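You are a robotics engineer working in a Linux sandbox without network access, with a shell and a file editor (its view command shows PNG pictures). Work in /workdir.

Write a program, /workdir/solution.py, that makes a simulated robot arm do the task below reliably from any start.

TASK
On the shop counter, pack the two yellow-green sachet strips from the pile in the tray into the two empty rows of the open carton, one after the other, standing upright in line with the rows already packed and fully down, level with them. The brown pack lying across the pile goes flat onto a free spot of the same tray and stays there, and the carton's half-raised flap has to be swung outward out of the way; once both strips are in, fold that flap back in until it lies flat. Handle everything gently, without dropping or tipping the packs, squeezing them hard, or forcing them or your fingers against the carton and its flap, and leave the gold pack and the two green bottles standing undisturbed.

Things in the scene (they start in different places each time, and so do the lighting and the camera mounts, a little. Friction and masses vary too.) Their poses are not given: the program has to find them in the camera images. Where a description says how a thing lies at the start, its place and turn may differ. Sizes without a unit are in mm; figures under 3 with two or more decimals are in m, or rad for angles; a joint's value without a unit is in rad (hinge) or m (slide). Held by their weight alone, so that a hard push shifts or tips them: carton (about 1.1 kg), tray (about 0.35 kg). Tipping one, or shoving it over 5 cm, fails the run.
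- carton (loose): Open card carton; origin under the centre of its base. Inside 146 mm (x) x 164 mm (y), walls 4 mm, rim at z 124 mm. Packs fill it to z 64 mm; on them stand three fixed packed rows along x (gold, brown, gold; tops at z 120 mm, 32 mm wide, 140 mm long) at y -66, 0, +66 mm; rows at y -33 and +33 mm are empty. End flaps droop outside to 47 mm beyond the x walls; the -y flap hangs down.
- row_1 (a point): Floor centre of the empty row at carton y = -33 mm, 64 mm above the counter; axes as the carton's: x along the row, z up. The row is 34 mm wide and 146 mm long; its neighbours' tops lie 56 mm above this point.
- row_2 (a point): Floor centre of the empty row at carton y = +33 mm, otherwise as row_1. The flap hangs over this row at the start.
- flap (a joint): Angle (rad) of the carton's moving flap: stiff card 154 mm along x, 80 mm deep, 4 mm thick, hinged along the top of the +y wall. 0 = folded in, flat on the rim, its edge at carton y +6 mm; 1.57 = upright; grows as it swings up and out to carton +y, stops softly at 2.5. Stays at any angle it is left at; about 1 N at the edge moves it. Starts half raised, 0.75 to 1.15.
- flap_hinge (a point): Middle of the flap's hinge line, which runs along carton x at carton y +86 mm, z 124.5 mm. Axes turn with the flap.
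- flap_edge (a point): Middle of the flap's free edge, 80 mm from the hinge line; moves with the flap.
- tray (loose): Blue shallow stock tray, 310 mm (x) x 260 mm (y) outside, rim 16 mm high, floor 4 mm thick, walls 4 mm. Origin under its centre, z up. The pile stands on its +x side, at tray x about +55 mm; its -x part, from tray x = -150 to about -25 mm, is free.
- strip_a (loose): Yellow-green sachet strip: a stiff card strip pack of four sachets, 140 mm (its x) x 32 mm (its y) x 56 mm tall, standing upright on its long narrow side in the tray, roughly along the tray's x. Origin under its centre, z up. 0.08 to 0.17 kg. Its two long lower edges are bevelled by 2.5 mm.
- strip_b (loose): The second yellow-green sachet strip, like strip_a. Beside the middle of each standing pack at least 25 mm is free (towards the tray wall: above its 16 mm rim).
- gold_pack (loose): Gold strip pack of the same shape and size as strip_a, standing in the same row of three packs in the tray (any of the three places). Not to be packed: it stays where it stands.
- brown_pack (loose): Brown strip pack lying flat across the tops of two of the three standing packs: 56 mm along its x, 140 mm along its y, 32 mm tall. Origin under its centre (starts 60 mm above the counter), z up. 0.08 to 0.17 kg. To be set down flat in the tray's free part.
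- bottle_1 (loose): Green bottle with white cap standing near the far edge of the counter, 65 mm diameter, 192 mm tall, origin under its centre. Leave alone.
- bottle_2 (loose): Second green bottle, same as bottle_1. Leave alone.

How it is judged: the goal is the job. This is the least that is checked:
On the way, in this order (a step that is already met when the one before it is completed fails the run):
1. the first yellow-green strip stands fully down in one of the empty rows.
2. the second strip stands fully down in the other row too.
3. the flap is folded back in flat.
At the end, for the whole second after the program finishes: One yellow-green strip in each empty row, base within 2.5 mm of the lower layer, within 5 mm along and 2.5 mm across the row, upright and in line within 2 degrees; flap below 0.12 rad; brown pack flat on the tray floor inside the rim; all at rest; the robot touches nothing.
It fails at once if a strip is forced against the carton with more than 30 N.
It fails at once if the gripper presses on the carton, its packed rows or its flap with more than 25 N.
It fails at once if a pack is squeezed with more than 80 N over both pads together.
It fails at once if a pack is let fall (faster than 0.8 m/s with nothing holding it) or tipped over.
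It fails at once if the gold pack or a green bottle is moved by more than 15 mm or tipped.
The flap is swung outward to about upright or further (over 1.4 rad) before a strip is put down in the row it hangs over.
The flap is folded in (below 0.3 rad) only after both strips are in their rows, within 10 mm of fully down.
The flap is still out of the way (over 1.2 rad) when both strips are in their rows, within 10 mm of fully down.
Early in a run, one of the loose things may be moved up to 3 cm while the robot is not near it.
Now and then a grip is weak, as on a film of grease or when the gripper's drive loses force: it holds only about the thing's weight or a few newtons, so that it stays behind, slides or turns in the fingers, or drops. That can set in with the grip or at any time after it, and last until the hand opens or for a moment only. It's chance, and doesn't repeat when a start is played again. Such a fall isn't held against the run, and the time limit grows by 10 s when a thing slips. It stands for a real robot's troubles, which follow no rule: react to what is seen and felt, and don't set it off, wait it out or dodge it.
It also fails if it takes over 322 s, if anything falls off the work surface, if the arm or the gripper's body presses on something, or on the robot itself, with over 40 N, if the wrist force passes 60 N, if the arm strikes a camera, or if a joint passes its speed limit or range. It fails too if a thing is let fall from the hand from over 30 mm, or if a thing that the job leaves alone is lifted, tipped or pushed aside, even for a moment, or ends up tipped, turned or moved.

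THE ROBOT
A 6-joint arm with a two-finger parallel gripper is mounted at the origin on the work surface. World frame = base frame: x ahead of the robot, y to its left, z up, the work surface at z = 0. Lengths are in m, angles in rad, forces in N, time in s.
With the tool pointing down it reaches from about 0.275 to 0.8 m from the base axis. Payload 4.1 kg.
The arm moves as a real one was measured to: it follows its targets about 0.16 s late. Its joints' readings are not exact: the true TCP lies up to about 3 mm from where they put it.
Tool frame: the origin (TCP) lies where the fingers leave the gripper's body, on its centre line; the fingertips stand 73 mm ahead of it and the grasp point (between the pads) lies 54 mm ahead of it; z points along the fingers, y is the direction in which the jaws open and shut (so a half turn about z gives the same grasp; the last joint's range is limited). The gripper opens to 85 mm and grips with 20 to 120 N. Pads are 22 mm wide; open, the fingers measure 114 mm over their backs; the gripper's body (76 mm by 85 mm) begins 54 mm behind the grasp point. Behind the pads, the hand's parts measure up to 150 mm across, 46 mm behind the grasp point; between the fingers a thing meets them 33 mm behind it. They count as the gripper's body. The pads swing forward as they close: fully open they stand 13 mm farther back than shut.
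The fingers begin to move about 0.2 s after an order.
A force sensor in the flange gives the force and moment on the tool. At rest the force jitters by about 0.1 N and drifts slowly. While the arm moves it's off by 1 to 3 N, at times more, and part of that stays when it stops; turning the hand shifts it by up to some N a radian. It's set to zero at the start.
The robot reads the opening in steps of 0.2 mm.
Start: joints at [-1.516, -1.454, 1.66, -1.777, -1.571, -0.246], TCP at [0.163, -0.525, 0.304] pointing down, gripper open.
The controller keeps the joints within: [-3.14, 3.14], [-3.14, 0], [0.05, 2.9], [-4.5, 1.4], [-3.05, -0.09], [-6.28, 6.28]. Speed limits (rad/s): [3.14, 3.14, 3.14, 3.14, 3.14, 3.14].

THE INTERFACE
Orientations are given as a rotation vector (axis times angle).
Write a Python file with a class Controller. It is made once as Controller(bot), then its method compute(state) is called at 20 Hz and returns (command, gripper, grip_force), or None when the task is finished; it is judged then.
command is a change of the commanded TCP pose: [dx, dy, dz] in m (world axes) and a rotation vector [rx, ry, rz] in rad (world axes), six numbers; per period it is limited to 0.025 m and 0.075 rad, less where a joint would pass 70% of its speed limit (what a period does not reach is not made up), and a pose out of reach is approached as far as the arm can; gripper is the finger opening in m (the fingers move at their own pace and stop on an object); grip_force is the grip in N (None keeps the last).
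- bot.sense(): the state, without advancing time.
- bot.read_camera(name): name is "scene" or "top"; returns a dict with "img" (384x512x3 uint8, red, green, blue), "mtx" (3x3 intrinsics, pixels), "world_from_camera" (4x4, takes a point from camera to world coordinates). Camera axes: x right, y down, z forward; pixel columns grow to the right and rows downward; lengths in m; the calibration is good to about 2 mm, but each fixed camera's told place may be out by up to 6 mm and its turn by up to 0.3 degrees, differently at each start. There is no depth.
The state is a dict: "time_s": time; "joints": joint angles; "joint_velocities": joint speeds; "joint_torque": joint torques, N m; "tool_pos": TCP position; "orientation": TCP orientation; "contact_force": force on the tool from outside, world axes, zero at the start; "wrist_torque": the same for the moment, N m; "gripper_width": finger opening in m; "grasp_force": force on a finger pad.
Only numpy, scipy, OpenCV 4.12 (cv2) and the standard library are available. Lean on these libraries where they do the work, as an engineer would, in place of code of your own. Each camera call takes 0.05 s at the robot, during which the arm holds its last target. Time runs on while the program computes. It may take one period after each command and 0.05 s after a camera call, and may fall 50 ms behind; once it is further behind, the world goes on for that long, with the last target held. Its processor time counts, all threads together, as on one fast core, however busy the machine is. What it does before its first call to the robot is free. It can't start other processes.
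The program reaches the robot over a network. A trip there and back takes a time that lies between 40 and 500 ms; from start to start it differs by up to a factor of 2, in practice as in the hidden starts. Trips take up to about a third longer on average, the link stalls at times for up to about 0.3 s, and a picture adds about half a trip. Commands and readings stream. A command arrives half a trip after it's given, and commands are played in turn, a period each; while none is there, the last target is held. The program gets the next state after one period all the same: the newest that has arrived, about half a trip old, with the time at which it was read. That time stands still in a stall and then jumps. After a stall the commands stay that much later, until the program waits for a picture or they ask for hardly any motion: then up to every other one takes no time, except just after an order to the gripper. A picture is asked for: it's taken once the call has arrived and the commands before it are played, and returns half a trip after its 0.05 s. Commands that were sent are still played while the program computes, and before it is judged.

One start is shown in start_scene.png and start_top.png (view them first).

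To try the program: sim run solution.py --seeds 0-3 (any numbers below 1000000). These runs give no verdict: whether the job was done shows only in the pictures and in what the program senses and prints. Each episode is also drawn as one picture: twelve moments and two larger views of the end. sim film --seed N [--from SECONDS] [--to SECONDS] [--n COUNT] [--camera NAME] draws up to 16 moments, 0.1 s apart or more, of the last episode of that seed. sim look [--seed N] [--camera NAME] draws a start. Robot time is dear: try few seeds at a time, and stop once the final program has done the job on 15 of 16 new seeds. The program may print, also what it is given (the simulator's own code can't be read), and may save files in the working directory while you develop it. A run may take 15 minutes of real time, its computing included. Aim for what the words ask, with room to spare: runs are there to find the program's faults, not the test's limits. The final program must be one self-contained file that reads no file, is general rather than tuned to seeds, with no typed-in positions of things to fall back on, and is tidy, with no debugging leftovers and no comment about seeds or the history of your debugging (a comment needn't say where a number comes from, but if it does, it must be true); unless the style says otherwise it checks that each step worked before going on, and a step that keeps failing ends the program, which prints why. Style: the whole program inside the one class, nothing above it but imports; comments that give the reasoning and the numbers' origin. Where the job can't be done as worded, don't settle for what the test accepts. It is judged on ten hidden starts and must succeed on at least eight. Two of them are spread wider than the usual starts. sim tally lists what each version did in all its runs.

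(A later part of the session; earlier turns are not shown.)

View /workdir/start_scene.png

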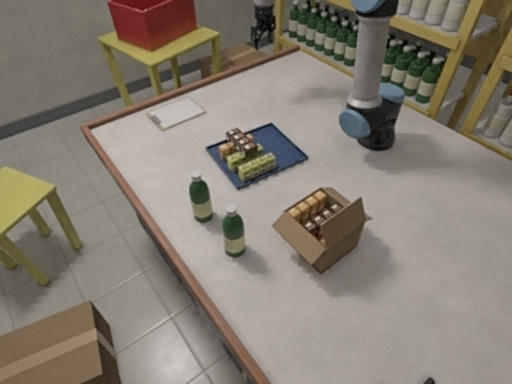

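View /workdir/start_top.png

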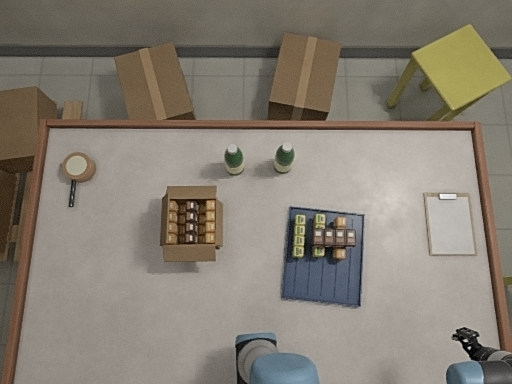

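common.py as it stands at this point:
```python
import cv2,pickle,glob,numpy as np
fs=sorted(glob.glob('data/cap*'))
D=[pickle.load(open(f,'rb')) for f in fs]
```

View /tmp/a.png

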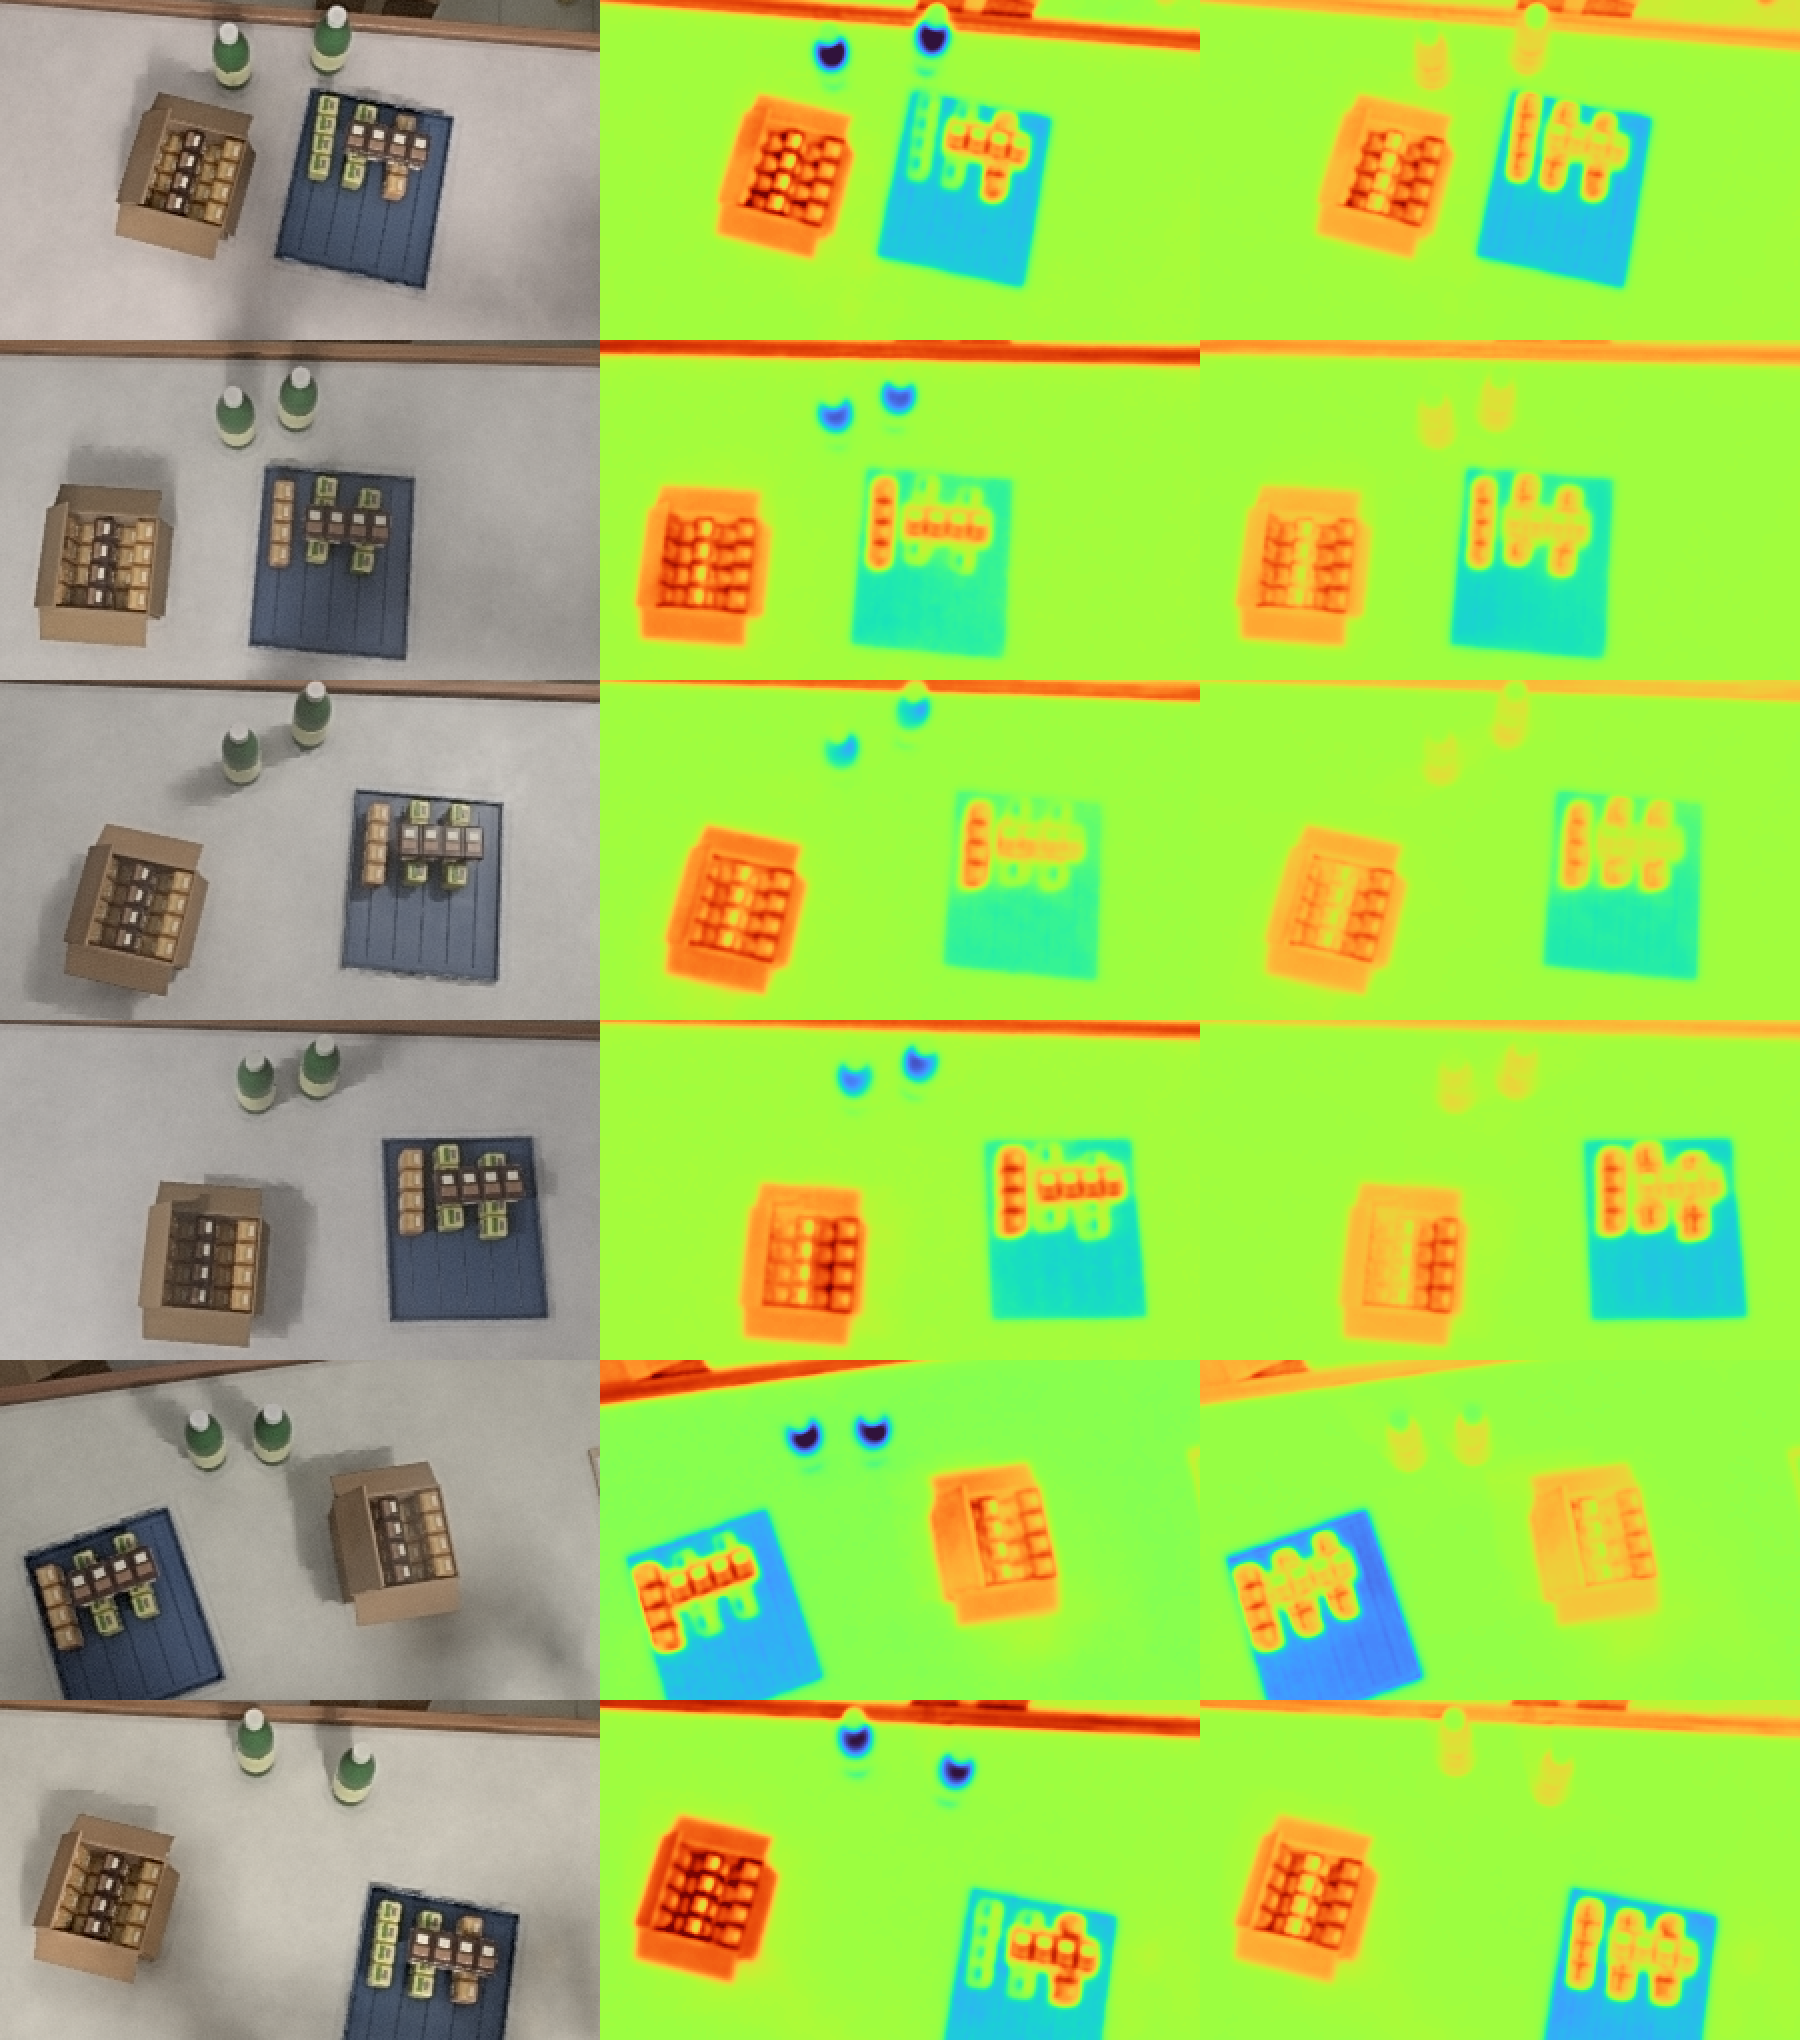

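```bash
cd /workdir; cat > vis.py <<'E'
import cv2
import numpy as np
from scipy import ndimage, optimize
from scipy.spatial.transform import Rotation


class Vis:
    STANDING = np.array([0.140, 0.032, 0.056])
    LYING = np.array([0.056, 0.140, 0.032])
    END_FLAP = [0.124, 0.083, 0.098]
    SIDE_FLAP = [0.077, 0.100, 0.075]
    BLUR = 1.5
    LUMA = 0.2

    def __init__(self):
        self.things = {}
        self.bottles = []
        self.shift = {'top': np.zeros(3), 'scene': np.zeros(3)}

    @staticmethod
    def turn(yaw):
        c, s = np.cos(yaw), np.sin(yaw)
        return np.array([[c, -s, 0], [s, c, 0], [0, 0, 1.0]])

    def place(self, pose, local):
        return np.asarray(local, float) @ self.turn(pose[3]).T + pose[:3]

    def eye(self, view):
        return view['world_from_camera'][:3, 3] + self.shift[view['name']]

    def project(self, view, points):
        p = (points - self.eye(view)) @ view['world_from_camera'][:3, :3] @ view['mtx'].T
        return p[..., :2] / p[..., 2:]

    def unproject(self, view, pixels, z):
        rays = np.c_[pixels, np.ones(len(pixels))] @ np.linalg.inv(view['mtx']).T @ view['world_from_camera'][:3, :3].T
        eye = self.eye(view)
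        return eye + rays * (z - eye[2]) / rays[:, 2:]

    def prepare(self, name, shot):
        view = dict(shot, name=name)
        rgb = shot['img'].astype(np.float32)
        grid = np.array(np.meshgrid(np.linspace(.3, .8, 30), np.linspace(-.6, .6, 50), 0.)).reshape(3, -1).T
        u, v = np.clip(self.project(view, grid).astype(int), 0, [511, 383]).T
        samples = rgb[v, u]
        rgb /= np.median(samples[samples.sum(1) > np.median(samples.sum(1))], axis=0)
        y = cv2.GaussianBlur(rgb @ np.float32([.299, .587, .114]), (0, 0), 1.3)
        red = cv2.GaussianBlur(rgb[..., 0] - rgb[..., 1], (0, 0), 0.6)
        yellow = cv2.GaussianBlur(rgb[..., :2].mean(2) - rgb[..., 2], (0, 0), 0.6)
        view['colour'] = np.dstack([self.LUMA * y, red, yellow])
        view['hue'] = np.degrees(np.arctan2(yellow, red)) % 360
        view['sat'] = np.hypot(red, yellow) / (y + 0.1)
        view['free'] = np.ones(y.shape, np.uint8)
        return view

    @staticmethod
    def box_faces(size):
        x, y, z = size[0] / 2, size[1] / 2, size[2]
        ring = [(x, y), (-x, y), (-x, -y), (x, -y)]
        sides = [[(*a, 0), (*b, 0), (*b, z), (*a, z)] for a, b in zip(ring, ring[1:] + ring[:1])]
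        return [[(*a, z) for a in ring]] + sides

    @staticmethod
    def plate(x0, x1, y0, y1, z):
        return [(x1, y1, z), (x0, y1, z), (x0, y0, z), (x1, y0, z)]

    def faces(self, name, pose, eye):
        """nearest first"""
        if name == 'tray':
            local = [self.plate(-.148, .148, -.123, .123, .012)] + self.box_faces([.310, .260, .016])
        elif name == 'carton':
            (ex, ey, ez), (sx, sy, sz) = self.END_FLAP, self.SIDE_FLAP
            fy, fz = .086 - .08 * np.cos(pose[4]), .1245 + .08 * np.sin(pose[4])
            flap = [(.077, .086, .1245), (-.077, .086, .1245), (-.077, fy, fz), (.077, fy, fz)]
            rows = [self.plate(-.073, .073, y - .0165, y + .0165, .122) for y in np.arange(-2, 3) * .033]
            ends = [[(s * .077, -s * ey, .124), (s * ex, -s * ey, ez), (s * ex, s * ey, ez), (s * .077, s * ey, .124)] for s in (1, -1)]
            side = [(-sx, -.086, .124), (-sx, -sy, sz), (sx, -sy, sz), (sx, -.086, .124)]
            body = self.box_faces([.154, .172, .124])
            local = [flap, flap[::-1]] + rows + body[:1] + ends + [side] + body[1:] + [e[::-1] for e in ends] + [side[::-1]]
        else:
            size = self.LYING if name == 'brown' else self.STANDING
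            local = np.array(self.box_faces(size), float)
            if len(pose) > 4:
                local = (local - [0, 0, size[2]]) @ Rotation.from_rotvec([0, pose[4], 0]).as_matrix().T + [0, 0, size[2]]
        quads = self.place(pose, local)
        normals = np.cross(quads[:, 1] - quads[:, 0], quads[:, 2] - quads[:, 1])
        return quads[np.einsum('ij,ij->i', normals, eye - quads[:, 0]) > 0]

    def coverage(self, view, things, window):
        eye = self.eye(view)
        u0, v0, u1, v1 = window
        def depth(name):
            pose = things[name]
            layer = 2 if name == 'tray' else 0 if pose[2] > .03 else 1
            return layer, np.hypot(*(pose[:2] - eye[:2]))
        quads = np.concatenate([self.faces(n, things[n], eye) for n in sorted(things, key=depth)])
        corners = (self.project(view, quads) - [u0, v0]).astype(np.float32)
        sides = np.roll(corners, -1, 1) - corners
        inward = sides[..., ::-1] * np.float32([1, -1]) / (np.linalg.norm(sides, axis=2, keepdims=True) + 1e-9)
        offsets = 0.5 - (inward * corners).sum(2)
        lows = np.maximum(np.floor(corners.min(1)).astype(int) - 1, 0)
        highs = np.minimum(np.ceil(corners.max(1)).astype(int) + 2, [u1 - u0, v1 - v0])
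        left = np.ones((v1 - v0, u1 - u0), np.float32)
        layers = []
        for n, d, (a, b), (c, e) in zip(inward, offsets, lows, highs):
            if a < c and b < e:
                inside = n[:, 0, None, None] * np.arange(a, c, dtype=np.float32) + (n[:, 1, None] * np.arange(b, e, dtype=np.float32) + d[:, None])[..., None]
                share = np.clip(np.clip(inside, 0, 1).sum(0) - 3, 0, left[b:e, a:c])
                left[b:e, a:c] -= share
                layers.append(np.zeros_like(left))
                layers[-1][b:e, a:c] = share
        return np.array([cv2.GaussianBlur(l, (9, 9), self.BLUR) for l in layers + [left]])

    def outline(self, view, points, margin):
        mask = np.zeros(view['free'].shape, np.uint8)
        hull = cv2.convexHull(np.round(self.project(view, points.reshape(-1, 3))).astype(np.int32))
        cv2.fillConvexPoly(mask, hull, 1)
        cv2.polylines(mask, [hull], True, 1, 2 * margin + 1)
        return mask

    def misfit_function(self, views, name, pose):
        areas = []
        for view in views:
            mask = self.outline(view, self.faces(name, pose, self.eye(view)), 6) & view['free']
            u, v, w, h = cv2.boundingRect(mask)
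            if w:
                used = mask[v:v + h, u:u + w] > 0
                areas.append((view, (u, v, u + w, v + h), used, view['colour'][v:v + h, u:u + w][used]))

        def misfit(trial):
            errors = []
            for view, window, used, seen in areas:
                shares = self.coverage(view, {**self.things, name: trial}, window)[:, used].astype(float)
                colours = np.linalg.solve(shares @ shares.T + 0.01 * np.eye(len(shares)), shares @ seen)
                errors.append((shares.T @ colours - seen).ravel())
            return np.concatenate(errors)
        return misfit

    def fit(self, views, name, pose, free, steps=12):
        pose = np.array(pose, float)
        misfit = self.misfit_function(views, name, pose)
        units = np.eye(len(pose))[free] * np.array([.001, .001, .001, .01, .02])[:len(pose)]
        result = optimize.least_squares(lambda d: misfit(pose + (d - 50) @ units), np.full(len(free), 50.), diff_step=.004,
                                        loss='soft_l1', f_scale=.02, max_nfev=steps, xtol=1e-3, ftol=1e-4)
        return pose + (result.x - 50) @ units, result.cost / len(result.fun)

    def coloured(self, view, low, high, sat):
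        return ((view['hue'] > low) & (view['hue'] < high) & (view['sat'] > sat) & (view['free'] > 0)).astype(np.uint8)

    CELL = .003
    def plan(self, view, image, z):
        x, y = np.meshgrid(np.arange(.2, .92, self.CELL), np.arange(-.65, .65, self.CELL))
        uv = self.project(view, np.dstack([x, y, np.full_like(x, z)])).astype(np.float32)
        return cv2.remap(image.astype(np.float32), uv, None, cv2.INTER_LINEAR), np.dstack([x, y])

    def search(self, score, xy, size, yaws):
        best = (-np.inf, None)
        n = int(np.hypot(*size[:2]) / self.CELL / 2) + 1
        for yaw in yaws:
            kernel = np.zeros((2 * n + 1, 2 * n + 1), np.float32)
            box = cv2.boxPoints(((n, n), (size[0] / self.CELL, size[1] / self.CELL), np.degrees(yaw)))
            cv2.fillConvexPoly(kernel, np.round(box * 16).astype(np.int32), 1, shift=4)
            _, value, _, (i, j) = cv2.minMaxLoc(cv2.filter2D(score, -1, kernel / kernel.sum(), borderType=cv2.BORDER_CONSTANT))
            if value > best[0]:
                best = (value, (*xy[j, i], yaw))
        return best

    def find_bottles(self, top):
        plan, xy = self.plan(top, self.coloured(top, 118, 175, .08), .13)
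        plan = cv2.GaussianBlur(plan, (0, 0), 5)
        self.bottles = []
        for _ in range(2):
            spot = xy.reshape(-1, 2)[plan.argmax()]
            self.bottles.append(spot)
            plan[np.linalg.norm(xy - spot, axis=2) < .055] = 0

    def hide_bottles(self, view):
        a = np.linspace(0, 2 * np.pi, 12)
        for x, y in self.bottles:
            rings = [np.c_[x + r * np.cos(a), y + r * np.sin(a), np.full(12, z)] for r, z in ((.033, 0), (.033, .13), (.016, .192))]
            view['free'] &= 1 - self.outline(view, np.array(rings), 4)

    def blob_rectangle(self, top, mask, z):
        plan, xy = self.plan(top, mask, z)
        plan = cv2.morphologyEx((plan > .5).astype(np.uint8), cv2.MORPH_OPEN, np.ones((self.OPEN, self.OPEN)))
        labels, count = ndimage.label(plan)
        points = xy[labels == 1 + np.argmax(np.bincount(labels.ravel())[1:])]
        centre, (w, h), angle = cv2.minAreaRect(points.astype(np.float32))
        return np.array([*centre, 0, (np.radians(angle + (90 if h > w else 0)) + np.pi / 2) % np.pi - np.pi / 2])
E
cat > t2.py <<'E'
from common import *
from vis import *
import time,sys
np.set_printoptions(precision=4,suppress=True,linewidth=150)
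def overlay(V,view,names,k=5,half=(70,60)):
    im=cv2.resize(view['img'][...,::-1],None,fx=k,fy=k,interpolation=cv2.INTER_CUBIC)
    for n in names:
        for q in V.project(view,V.faces(n,V.things[n],V.eye(view))):
            cv2.polylines(im,[np.round(((q+.5)*k-.5)*16).astype(np.int32)],True,(0,0,255),1,cv2.LINE_AA,4)
    c=(V.project(view,V.things[names[0]][:3]+[0,0,.05])*k).astype(int)
    return cv2.getRectSubPix(im,(half[0]*2*k,half[1]*2*k),tuple(map(float,c)))
def setup(d):
    V=Vis(); top=V.prepare('top',d['top0']); sc=V.prepare('scene',d['scene0'])
    V.find_bottles(top); V.hide_bottles(top); V.hide_bottles(sc)
    V.OPEN=3
    V.things['tray']=V.blob_rectangle(top,V.coloured(top,200,280,.08),.012)
    m=V.coloured(top,30,78,.12)&(1-V.outline(top,V.faces('tray',V.things['tray'],V.eye(top)),0))
    V.OPEN=17
    V.things['carton']=np.r_[V.blob_rectangle(top,m,.11),.95]
    return V,top,sc
if __name__=='__main__':
  ims=[];out=[]
  for i,d in enumerate(D):
    t=time.process_time()
    V,top,sc=setup(d)
    c0=V.things['carton'].copy()
    for _ in range(2): V.things['carton'],c=V.fit([top],'carton',V.things['carton'],[0,1,3,4])
    cs,c2=V.fit([sc],'carton',V.things['carton'],[0,1,3,4])
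    print(i,V.things['carton'],c0-V.things['carton'],cs-V.things['carton'],'%.1f %.1f'%(c*1e5,c2*1e5),round(time.process_time()-t,2))
    out.append((V.things['carton'].copy(),cs))
    if i in(0,1,2,3):
        a=overlay(V,top,['carton'],4,(55,55)); V.things['carton']=cs
        ims.append(np.vstack([a,overlay(V,sc,['carton'],4,(55,55))]))
  pickle.dump(out,open('/tmp/c.pkl','wb'))
  cv2.imwrite('/tmp/a.png',np.hstack(ims))
E
OMP_NUM_THREADS=1 python3 t2.py
```

View /tmp/a.png

```text
0 [ 0.583  -0.1256  0.      0.1767  0.9672] [-0.0037  0.0001  0.      0.0064 -0.0172] [ 0.0118 -0.0089  0.      0.0256  0.1006] 7.8 6.8 0.29
1 [ 0.5551  0.278   0.     -0.198   1.015 ] [-0.003  -0.0076  0.      0.0181 -0.065 ] [-0.0114 -0.002   0.      0.0125 -0.0331] 12.7 10.2 0.2
2 [ 0.5802  0.1638  0.     -0.1662  0.9294] [-0.004  -0.0044  0.      0.0243  0.0206] [-0.0026 -0.0043  0.      0.0008 -0.0095] 9.5 8.9 0.19
3 [ 0.5823 -0.2543  0.      0.0265  0.9275] [-0.0013  0.0003  0.     -0.0265  0.0225] [ 0.0034  0.0028  0.      0.0019 -0.0582] 7.8 2.5 0.32
4 [ 0.565   0.1177  0.     -0.1656  0.9723] [-0.0035 -0.0038  0.      0.0167 -0.0223] [-0.0039  0.0052  0.      0.0099  0.1049] 8.4 19.2 0.25
5 [ 0.532  -0.2668  0.     -0.0904  0.9092] [-0.0033  0.0041  0.     -0.0093  0.0408] [ 0.005  -0.0102  0.      0.0109  0.0338] 7.2 4.3 0.3
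6 [ 0.6279 -0.1462  0.     -0.1033  0.9814] [-0.0028 -0.0024  0.      0.0127 -0.0314] [-0.0073  0.0039  0.     -0.0169 -0.069 ] 10.0 5.8 0.15
7 [ 0.5087  0.2676  0.     -0.0536  0.9744] [-0.0026 -0.0054  0.      0.001  -0.0244] [ 0.009   0.0036  0.      0.0175 -0.0069] 11.0 9.4 0.19
8 [ 0.4716 -0.072   0.      0.1058  0.8007] [-0.0014 -0.0024  0.     -0.0152  0.1493] [-0.0051  0.0026  0.      0.0232  0.1513] 7.6 6.5 0.16
9 [0.6677 0.198  0.     0.1176 1.0126] [-0.0026 -0.0046  0.     -0.0309 -0.0626] [ 0.0096  0.0049  0.     -0.0078 -0.1896] 8.0 9.0 0.18
10 [ 0.5097  0.1721  0.     -0.1406  0.8517] [-0.0028 -0.0058  0.      0.0081  0.0983] [0.0036 0.0064 0.     0.0045 0.0767] 10.1 7.8 0.2
11 [ 0.5323  0.2912  0.     -0.1856  0.9012] [-0.0019 -0.0067  0.      0.0437  0.0488] [ 0.0078 -0.001   0.      0.0061  0.0559] 8.8 8.3 0.18
12 [ 0.6439 -0.1516  0.     -0.1318  0.898 ] [-0.0044 -0.0004  0.      0.0074  0.052 ] [ 0.0041 -0.0017  0.     -0.0216 -0.4265] 9.5 9.7 0.17
13 [ 0.4522 -0.1463  0.     -0.0959  0.9409] [-0.0021 -0.001   0.      0.0052  0.0091] [-0.0104 -0.0042  0.      0.012   0.0695] 5.5 4.4 0.2
14 [ 0.5319  0.1842  0.     -0.129   0.762 ] [-0.003  -0.0044  0.      0.0183  0.188 ] [ 0.0066  0.0037  0.     -0.0047  0.0149] 10.4 5.8 0.17
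15 [ 0.4782  0.2438  0.     -0.1798  0.892 ] [-0.003  -0.0061  0.     -0.0055  0.058 ] [ 0.0028  0.0028  0.     -0.0036 -0.0269] 7.3 7.7 0.23
16 [ 0.4654  0.1391  0.     -0.0508  1.0528] [-0.0023 -0.0044  0.      0.0164 -0.1028] [ 0.0136 -0.0053  0.      0.0188  0.0226] 7.7 6.7 0.17
17 [ 0.5906 -0.3441  0.     -0.0606  0.9576] [-0.0027  0.0058  0.      0.0107 -0.0076] [ 0.0139  0.0178  0.     -0.022  -0.4078] 10.4 7.1 0.34
18 [ 0.5102 -0.2558  0.     -0.1691  0.7817] [-0.0015  0.003   0.     -0.0031  0.1683] [ 0.005   0.0068  0.     -0.0335 -0.1288] 7.8 5.4 0.23
19 [ 0.565  -0.1792  0.     -0.1717  0.789 ] [-0.0026  0.0001  0.      0.0065  0.161 ] [-0.0076 -0.002   0.     -0.0076  0.0783] 9.4 8.4 0.19
20 [ 0.6072  0.1828  0.     -0.1674  0.9253] [-0.0046 -0.0051  0.      0.0255  0.0247] [-0.0058 -0.0063  0.     -0.0004  0.0678] 12.4 12.3 0.23
21 [ 0.5332 -0.1929  0.      0.0103  0.8526] [-0.0032  0.0019  0.     -0.0103  0.0974] [-0.0001  0.0013  0.     -0.008   0.1768] 7.8 5.7 0.15
22 [ 0.6043 -0.0596  0.      0.06    1.0582] [-0.0153 -0.0046  0.     -0.0297 -0.1082] [-0.0014  0.0069  0.      0.0127  0.0859] 9.5 4.2 0.22
23 [ 0.6451  0.1707  0.     -0.1613  1.0225] [-0.0037 -0.0032  0.      0.0369 -0.0725] [-0.0002  0.0072  0.     -0.0127 -0.0595] 12.3 14.7 0.3
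```

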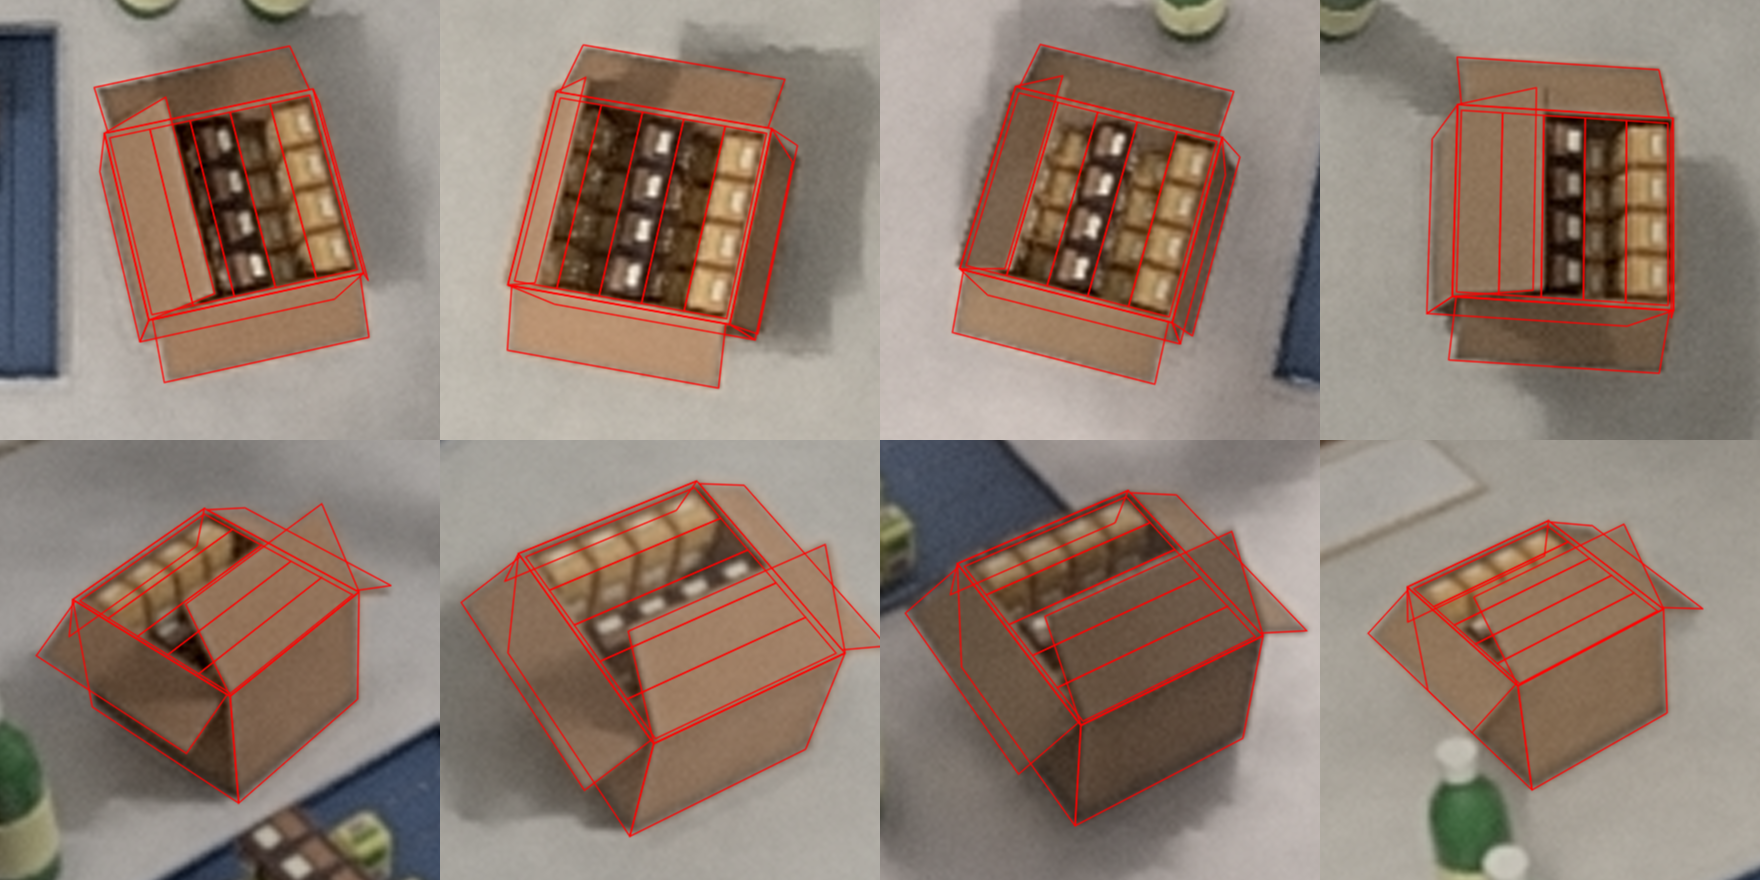

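```bash
cd /workdir; cat > t3.py <<'E'
from t2 import *
out=pickle.load(open('/tmp/c.pkl','rb'))
ims=[]
for i in(1,3):
    V,top,sc=setup(D[i]); r=[]
    for v,p in zip((top,sc),out[i]):
        V.things['carton']=p
        r.append(overlay(V,v,['carton'],9,(52,52)))
    ims.append(np.hstack(r))
cv2.imwrite('/tmp/a.png',np.vstack(ims))
im=D[1]['top0']['img']; 
u,v=V.project(setup(D[1])[1],V.place(out[1][0],[-.1,0,.11])).astype(int)
y=cv2.cvtColor(im,cv2.COLOR_RGB2YCrCb); print(y[v-10:v+16,u].T)
im=D[1]['scene0']['img']; 
u,v=V.project(setup(D[1])[2],V.place(out[1][1],[0,.086,.0])).astype(int)
y=cv2.cvtColor(im,cv2.COLOR_RGB2YCrCb); print(y[v-10:v+16,u].T)
E
python3 t3.py
```

View /tmp/a.png

```text
[[ 24  78 168 165 157 155 156 158 157 155 155 156 155 154 151 150 156 154 154 171 184 181 180 181 182 180]
 [143 144 147 149 149 149 150 149 149 149 150 150 149 150 149 149 149 147 144 140 137 134 134 132 132 132]
 [114 112 109 108 106 105 105 105 105 105 105 105 105 105 105 105 106 108 111 114 117 120 121 121 121 121]]
[[120 120 119 121 121 119 116 111 110 104 113 135 148 154 153 154 159 162 162 163 159 161 163 162 165 167]
 [144 143 144 143 143 143 142 141 140 138 137 134 133 132 132 131 131 131 131 131 131 131 131 131 131 131]
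 [112 112 112 112 112 113 113 114 116 117 119 121 122 123 123 123 123 123 123 123 123 123 123 123 123 123]]
```

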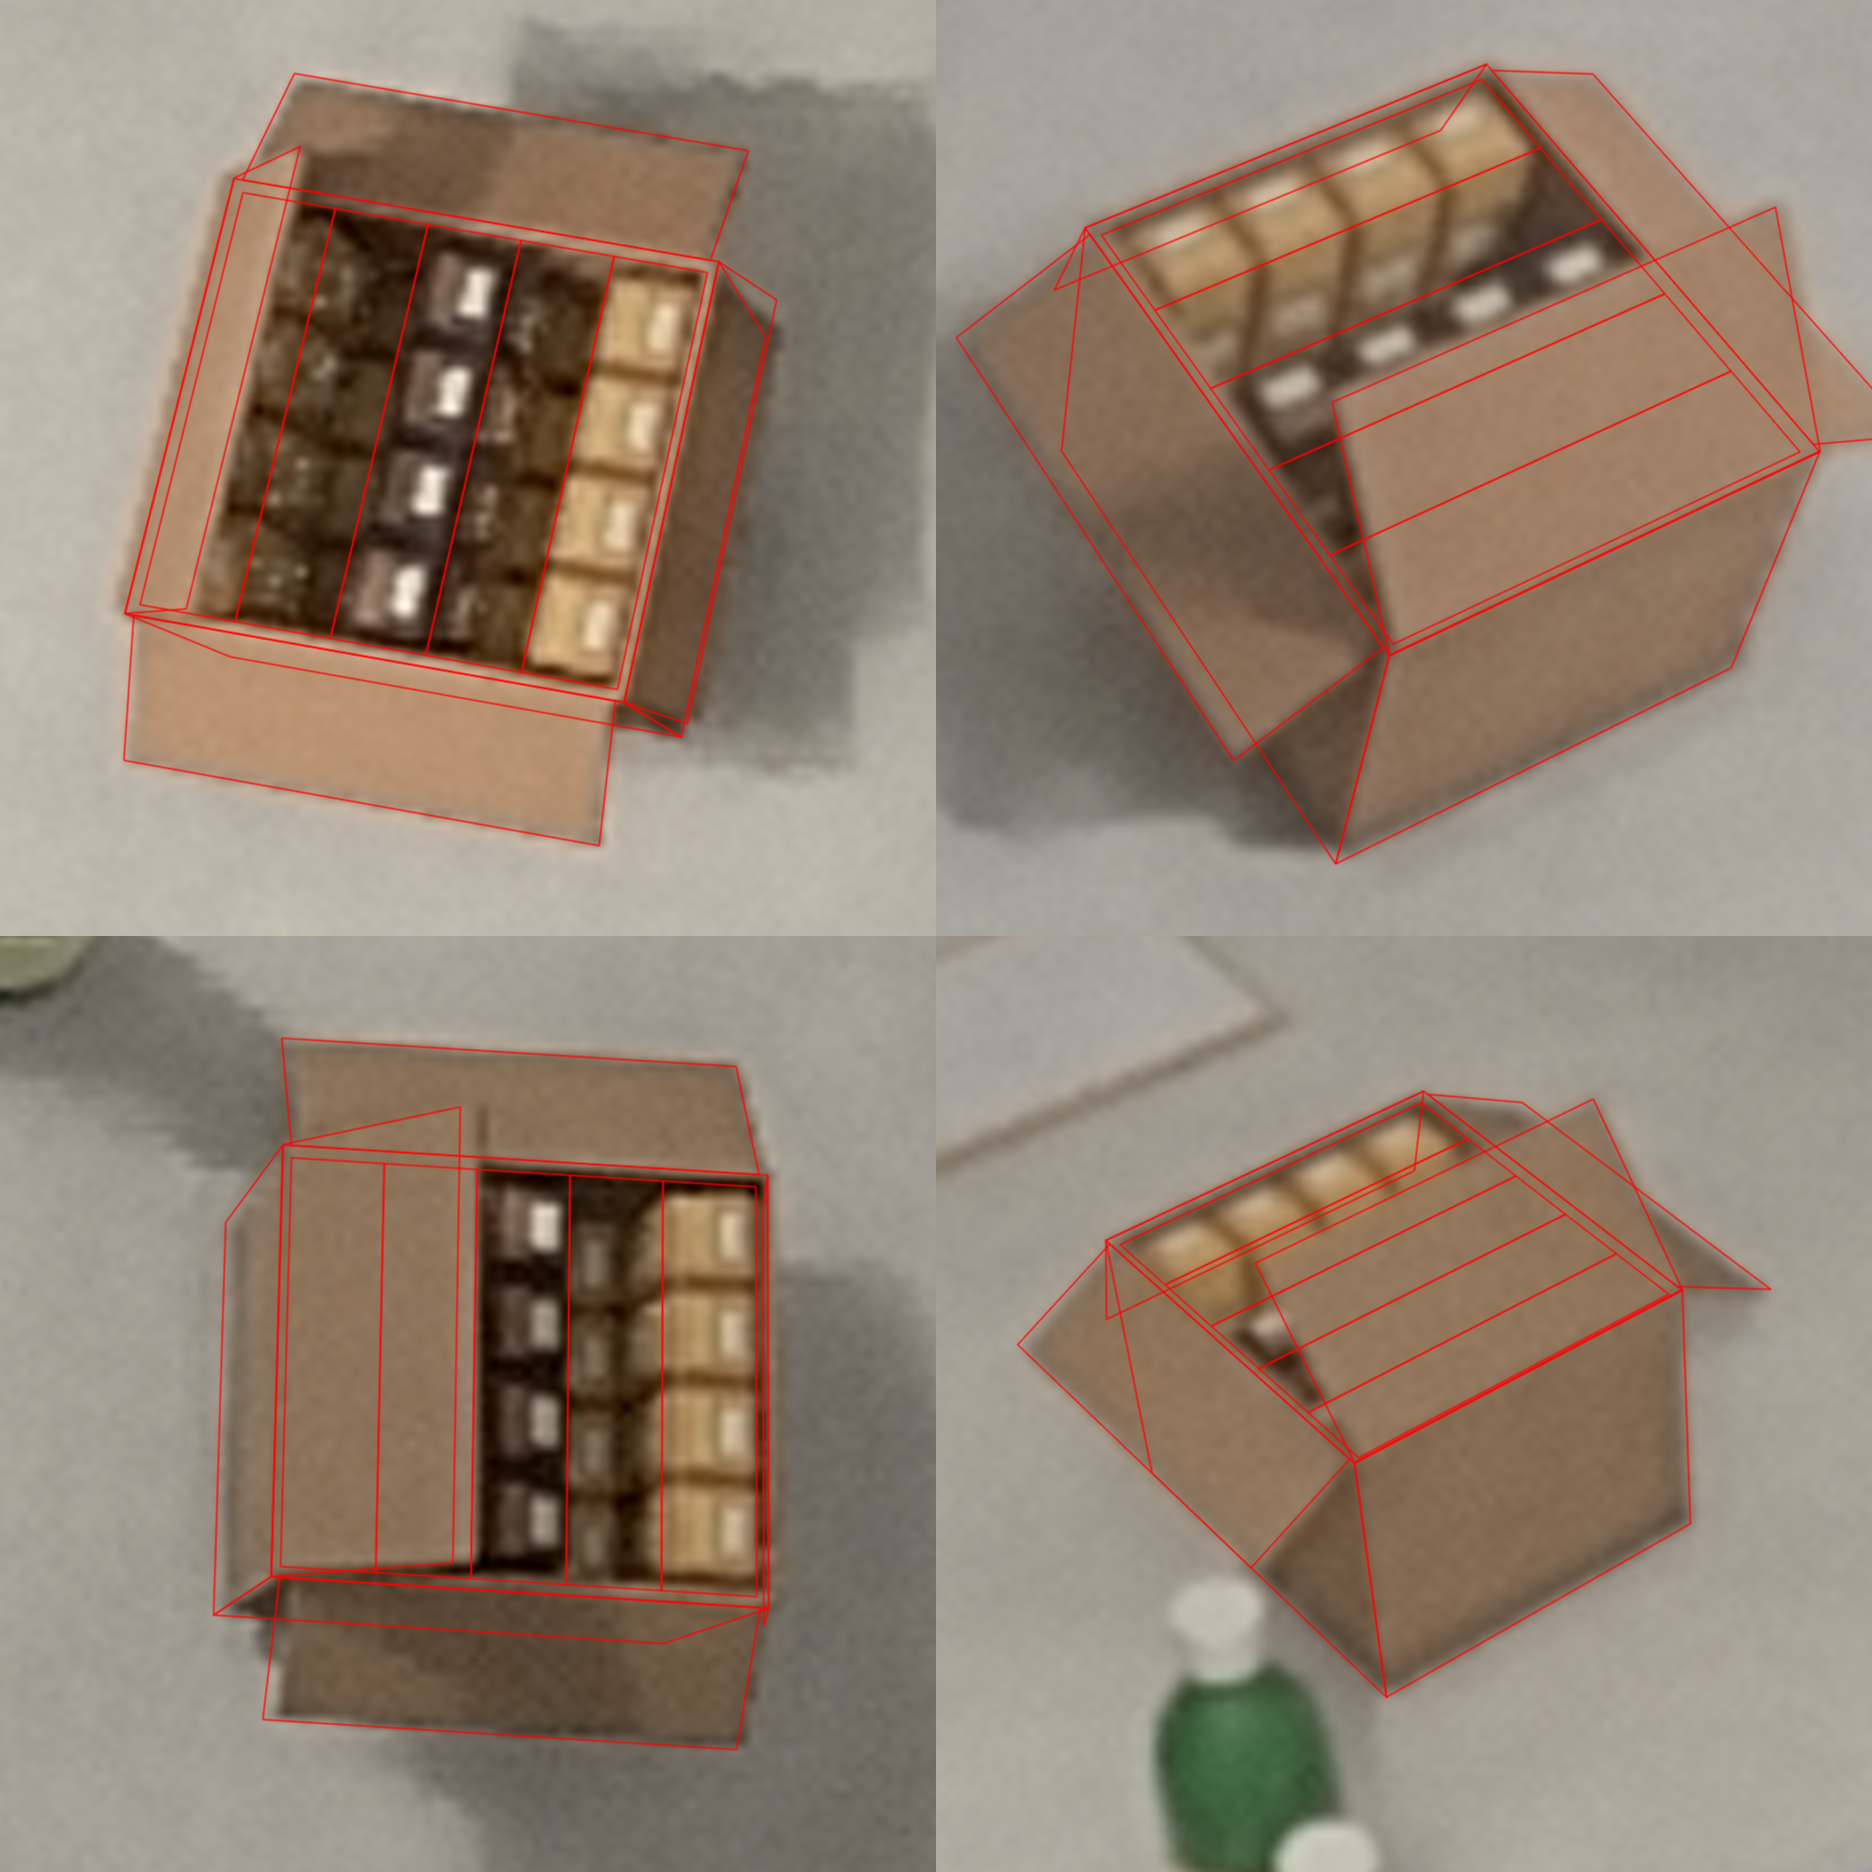

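```bash
cd /workdir; python3 - <<'E'
s=open('vis.py').read()
a=s.index("            (ex, ey, ez), (sx"); b=s.index("        else:\n            size = self.LYING")
s=s[:a]+'''            ex, ey, ez, sx, sy, sz, fx, fl, ft, ez0 = self.G
            out, up = np.cos(pose[4]), np.sin(pose[4])
            section = [(.086 - r * out + t * up, .1245 + r * up + t * out) for r, t in ((0, ft), (fl, ft), (fl, ft-.002), (0, ft-.002))]
            flap = [[(fx, *a), (-fx, *a), (-fx, *b), (fx, *b)] for a, b in zip(section, section[1:])]
            rim = [self.plate(*r, .124) for r in ((.073, .077, -.086, .086), (-.077, -.073, -.086, .086), (-.073, .073, .082, .086), (-.073, .073, -.086, -.082))]
            ends = [[(s * .077, -s * ey, ez0), (s * ex, -s * ey, ez), (s * ex, s * ey, ez), (s * .077, s * ey, ez0)] for s in (1, -1)]
            side = [(-sx, -.086, .124), (-sx, -sy, sz), (sx, -sy, sz), (sx, -.086, .124)]
            walls = self.box_faces([.154, .172, .124])[1:]
            across = (eye - pose[:3]) @ self.turn(pose[3])[:, 1]
            rows = [f + np.array([0, y, .064]) for y in sorted((-.066, 0, .066), key=lambda y: abs(y - across)) for f in self.box_faces(self.STANDING)]
            inside = [f[::-1] + np.array([0, 0, .064]) for f in self.box_faces([.146, .164, .06])[1:]] + [self.plate(-.073, .073, -.082, .082, .064)]
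            local = flap + rim + ends + [side] + walls + rows + inside + [f[::-1] for f in ends + [side]]
'''+s[b:]
s=s.replace("    END_FLAP = [0.124, 0.083, 0.098]\n    SIDE_FLAP = [0.077, 0.100, 0.075]\n    BLUR = 1.5","    G=np.array([.122,.081,.098,.075,.1,.075,.077,.08,.002,.124])\n    FS=.01\n    BLUR = 1.75")
s=s.replace("(0, 0), 1.3)","(0, 0), 1.6)").replace("(9, 9)","(11, 11)").replace("loss='soft_l1', f_scale=.02","loss='cauchy', f_scale=self.FS")
open('vis.py','w').write(s)
E
cat > t4.py <<'E'
from t2 import *
from multiprocessing import Pool
out=pickle.load(open('/tmp/c.pkl','rb'))
def one(a):
    i,G,poses=a
    V,top,sc=setup(D[i]); V.G=G; H=0;g=0;res=[];cs=0
    for v,p in zip((top,sc),poses):
        p,c=V.fit([v],'carton',p,[0,1,3,4]); res.append(p); cs+=c
        f=V.misfit_function([v],'carton',p); r=f(p); w=1/np.sqrt(1+(r/V.FS)**2)
        J=[]
        for k in range(len(G)):
            V.G=G+np.eye(len(G))[k]*2e-4; J.append((f(p)-r)/2e-4)
        V.G=G
        P=np.array([(f(p+np.eye(5)[k]*e)-r)/e for k,e in((0,2e-4),(1,2e-4),(3,.002),(4,.004))]).T*w[:,None]
        J=np.array(J).T*w[:,None]; J-=P@np.linalg.lstsq(P,J,rcond=None)[0]
        H=H+J.T@J; g=g+J.T@(r*w)
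    return H,g,res,cs
G=Vis.G.copy()
with Pool(4) as P:
  for it in range(8):
    R=P.map(one,[(i,G,out[i]) for i in range(len(D))])
    out=[r[2] for r in R]
    d=np.array([o[1]-o[0] for o in out])
    print(G,sum(r[3] for r in R),d.mean(0),d.std(0))
    G=G-1.3*np.linalg.solve(sum(r[0] for r in R),sum(r[1] for r in R))
pickle.dump(out,open('/tmp/c.pkl','wb'));print(np.c_[d,[o[0][4] for o in out]])
E
OMP_NUM_THREADS=1 python3 t4.py
```

```text
[0.122 0.081 0.098 0.075 0.1   0.075 0.077 0.08  0.002 0.124] 0.0014251561271051863 [ 0.0022  0.0012  0.      0.0014 -0.0475] [0.0072 0.0059 0.     0.0103 0.1383]
[0.1228 0.0814 0.0969 0.075  0.1008 0.0741 0.0769 0.0797 0.0021 0.1233] 0.0014029816660618508 [ 0.0014  0.0008  0.     -0.0003 -0.0478] [0.0072 0.0059 0.     0.0104 0.1317]
[0.1231 0.0816 0.0961 0.0749 0.1012 0.0721 0.0769 0.0796 0.0022 0.1221] 0.0013978873941049832 [ 0.001   0.0006  0.     -0.0007 -0.0426] [0.0072 0.006  0.     0.0113 0.1238]
[0.1231 0.0817 0.0957 0.0746 0.1016 0.0707 0.0768 0.0795 0.0024 0.1214] 0.0013945341521590373 [ 0.0007  0.0004  0.     -0.0016 -0.044 ] [0.0071 0.0058 0.     0.0117 0.1246]
[0.1232 0.0817 0.0955 0.0746 0.1017 0.0693 0.0768 0.0793 0.0028 0.1211] 0.0013915418092776632 [ 0.0005  0.0003  0.     -0.0019 -0.0451] [0.0071 0.0058 0.     0.0114 0.123 ]
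[0.1232 0.0818 0.0952 0.0746 0.1017 0.0689 0.0768 0.0791 0.003  0.1209] 0.0013912881338112725 [ 0.0004  0.0003  0.     -0.0019 -0.0443] [0.0071 0.0058 0.     0.0116 0.1179]
[0.1232 0.0818 0.0951 0.0747 0.1018 0.0689 0.0768 0.079  0.0032 0.1209] 0.0013909151050711134 [ 0.0003  0.0003  0.     -0.002  -0.0452] [0.0071 0.0058 0.     0.0119 0.1167]
[0.1232 0.0818 0.095  0.0747 0.1018 0.0689 0.0767 0.079  0.0032 0.1209] 0.0013912142606550884 [ 0.0003  0.0003  0.     -0.002  -0.0453] [0.0071 0.0058 0.     0.0119 0.1176]
[[ 0.0107 -0.0089  0.      0.0154  0.1106  0.9121]
 [-0.0127 -0.0032  0.      0.005   0.0077  0.9632]
 [-0.0042 -0.0066  0.     -0.0031 -0.0176  0.8958]
 [ 0.002   0.0024  0.     -0.0062 -0.0601  0.8958]
 [-0.005   0.0062  0.      0.0087  0.0296  0.9864]
 [ 0.0039 -0.0101  0.      0.0104  0.0032  0.89  ]
 [-0.0088  0.0042  0.     -0.0184 -0.0955  1.0403]
 [ 0.0073  0.0014  0.      0.0042 -0.0508  0.989 ]
 [-0.0063  0.0033  0.      0.0157  0.0141  0.8593]
 [ 0.0077  0.0028  0.     -0.0052 -0.1206  0.9094]
 [ 0.0023  0.0057  0.      0.0054  0.15    0.736 ]
 [ 0.006  -0.0028  0.      0.0045  0.0147  0.9035]
 [ 0.0028 -0.0027  0.     -0.0088 -0.4467  0.7788]
 [-0.0104 -0.0023  0.      0.0016 -0.0358  1.0099]
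 [ 0.0051  0.0012  0.     -0.0037 -0.0582  0.8104]
 [ 0.0017 -0.0004  0.     -0.0093 -0.0631  0.9065]
 [ 0.0126 -0.0057  0.      0.0067  0.0629  0.9766]
 [ 0.0118  0.0159  0.     -0.017  -0.0612  0.5663]
 [ 0.0026  0.0039  0.     -0.0351 -0.2908  0.8445]
 [-0.0093 -0.0034  0.     -0.0096 -0.0918  0.9238]
 [-0.0071 -0.0069  0.      0.0002  0.0199  0.9391]
 [-0.0009 -0.0002  0.     -0.0198 -0.0038  1.0073]
 [-0.0027  0.008   0.      0.0071 -0.0374  1.1107]
 [-0.002   0.0044  0.      0.0042 -0.0669  0.993 ]]
```

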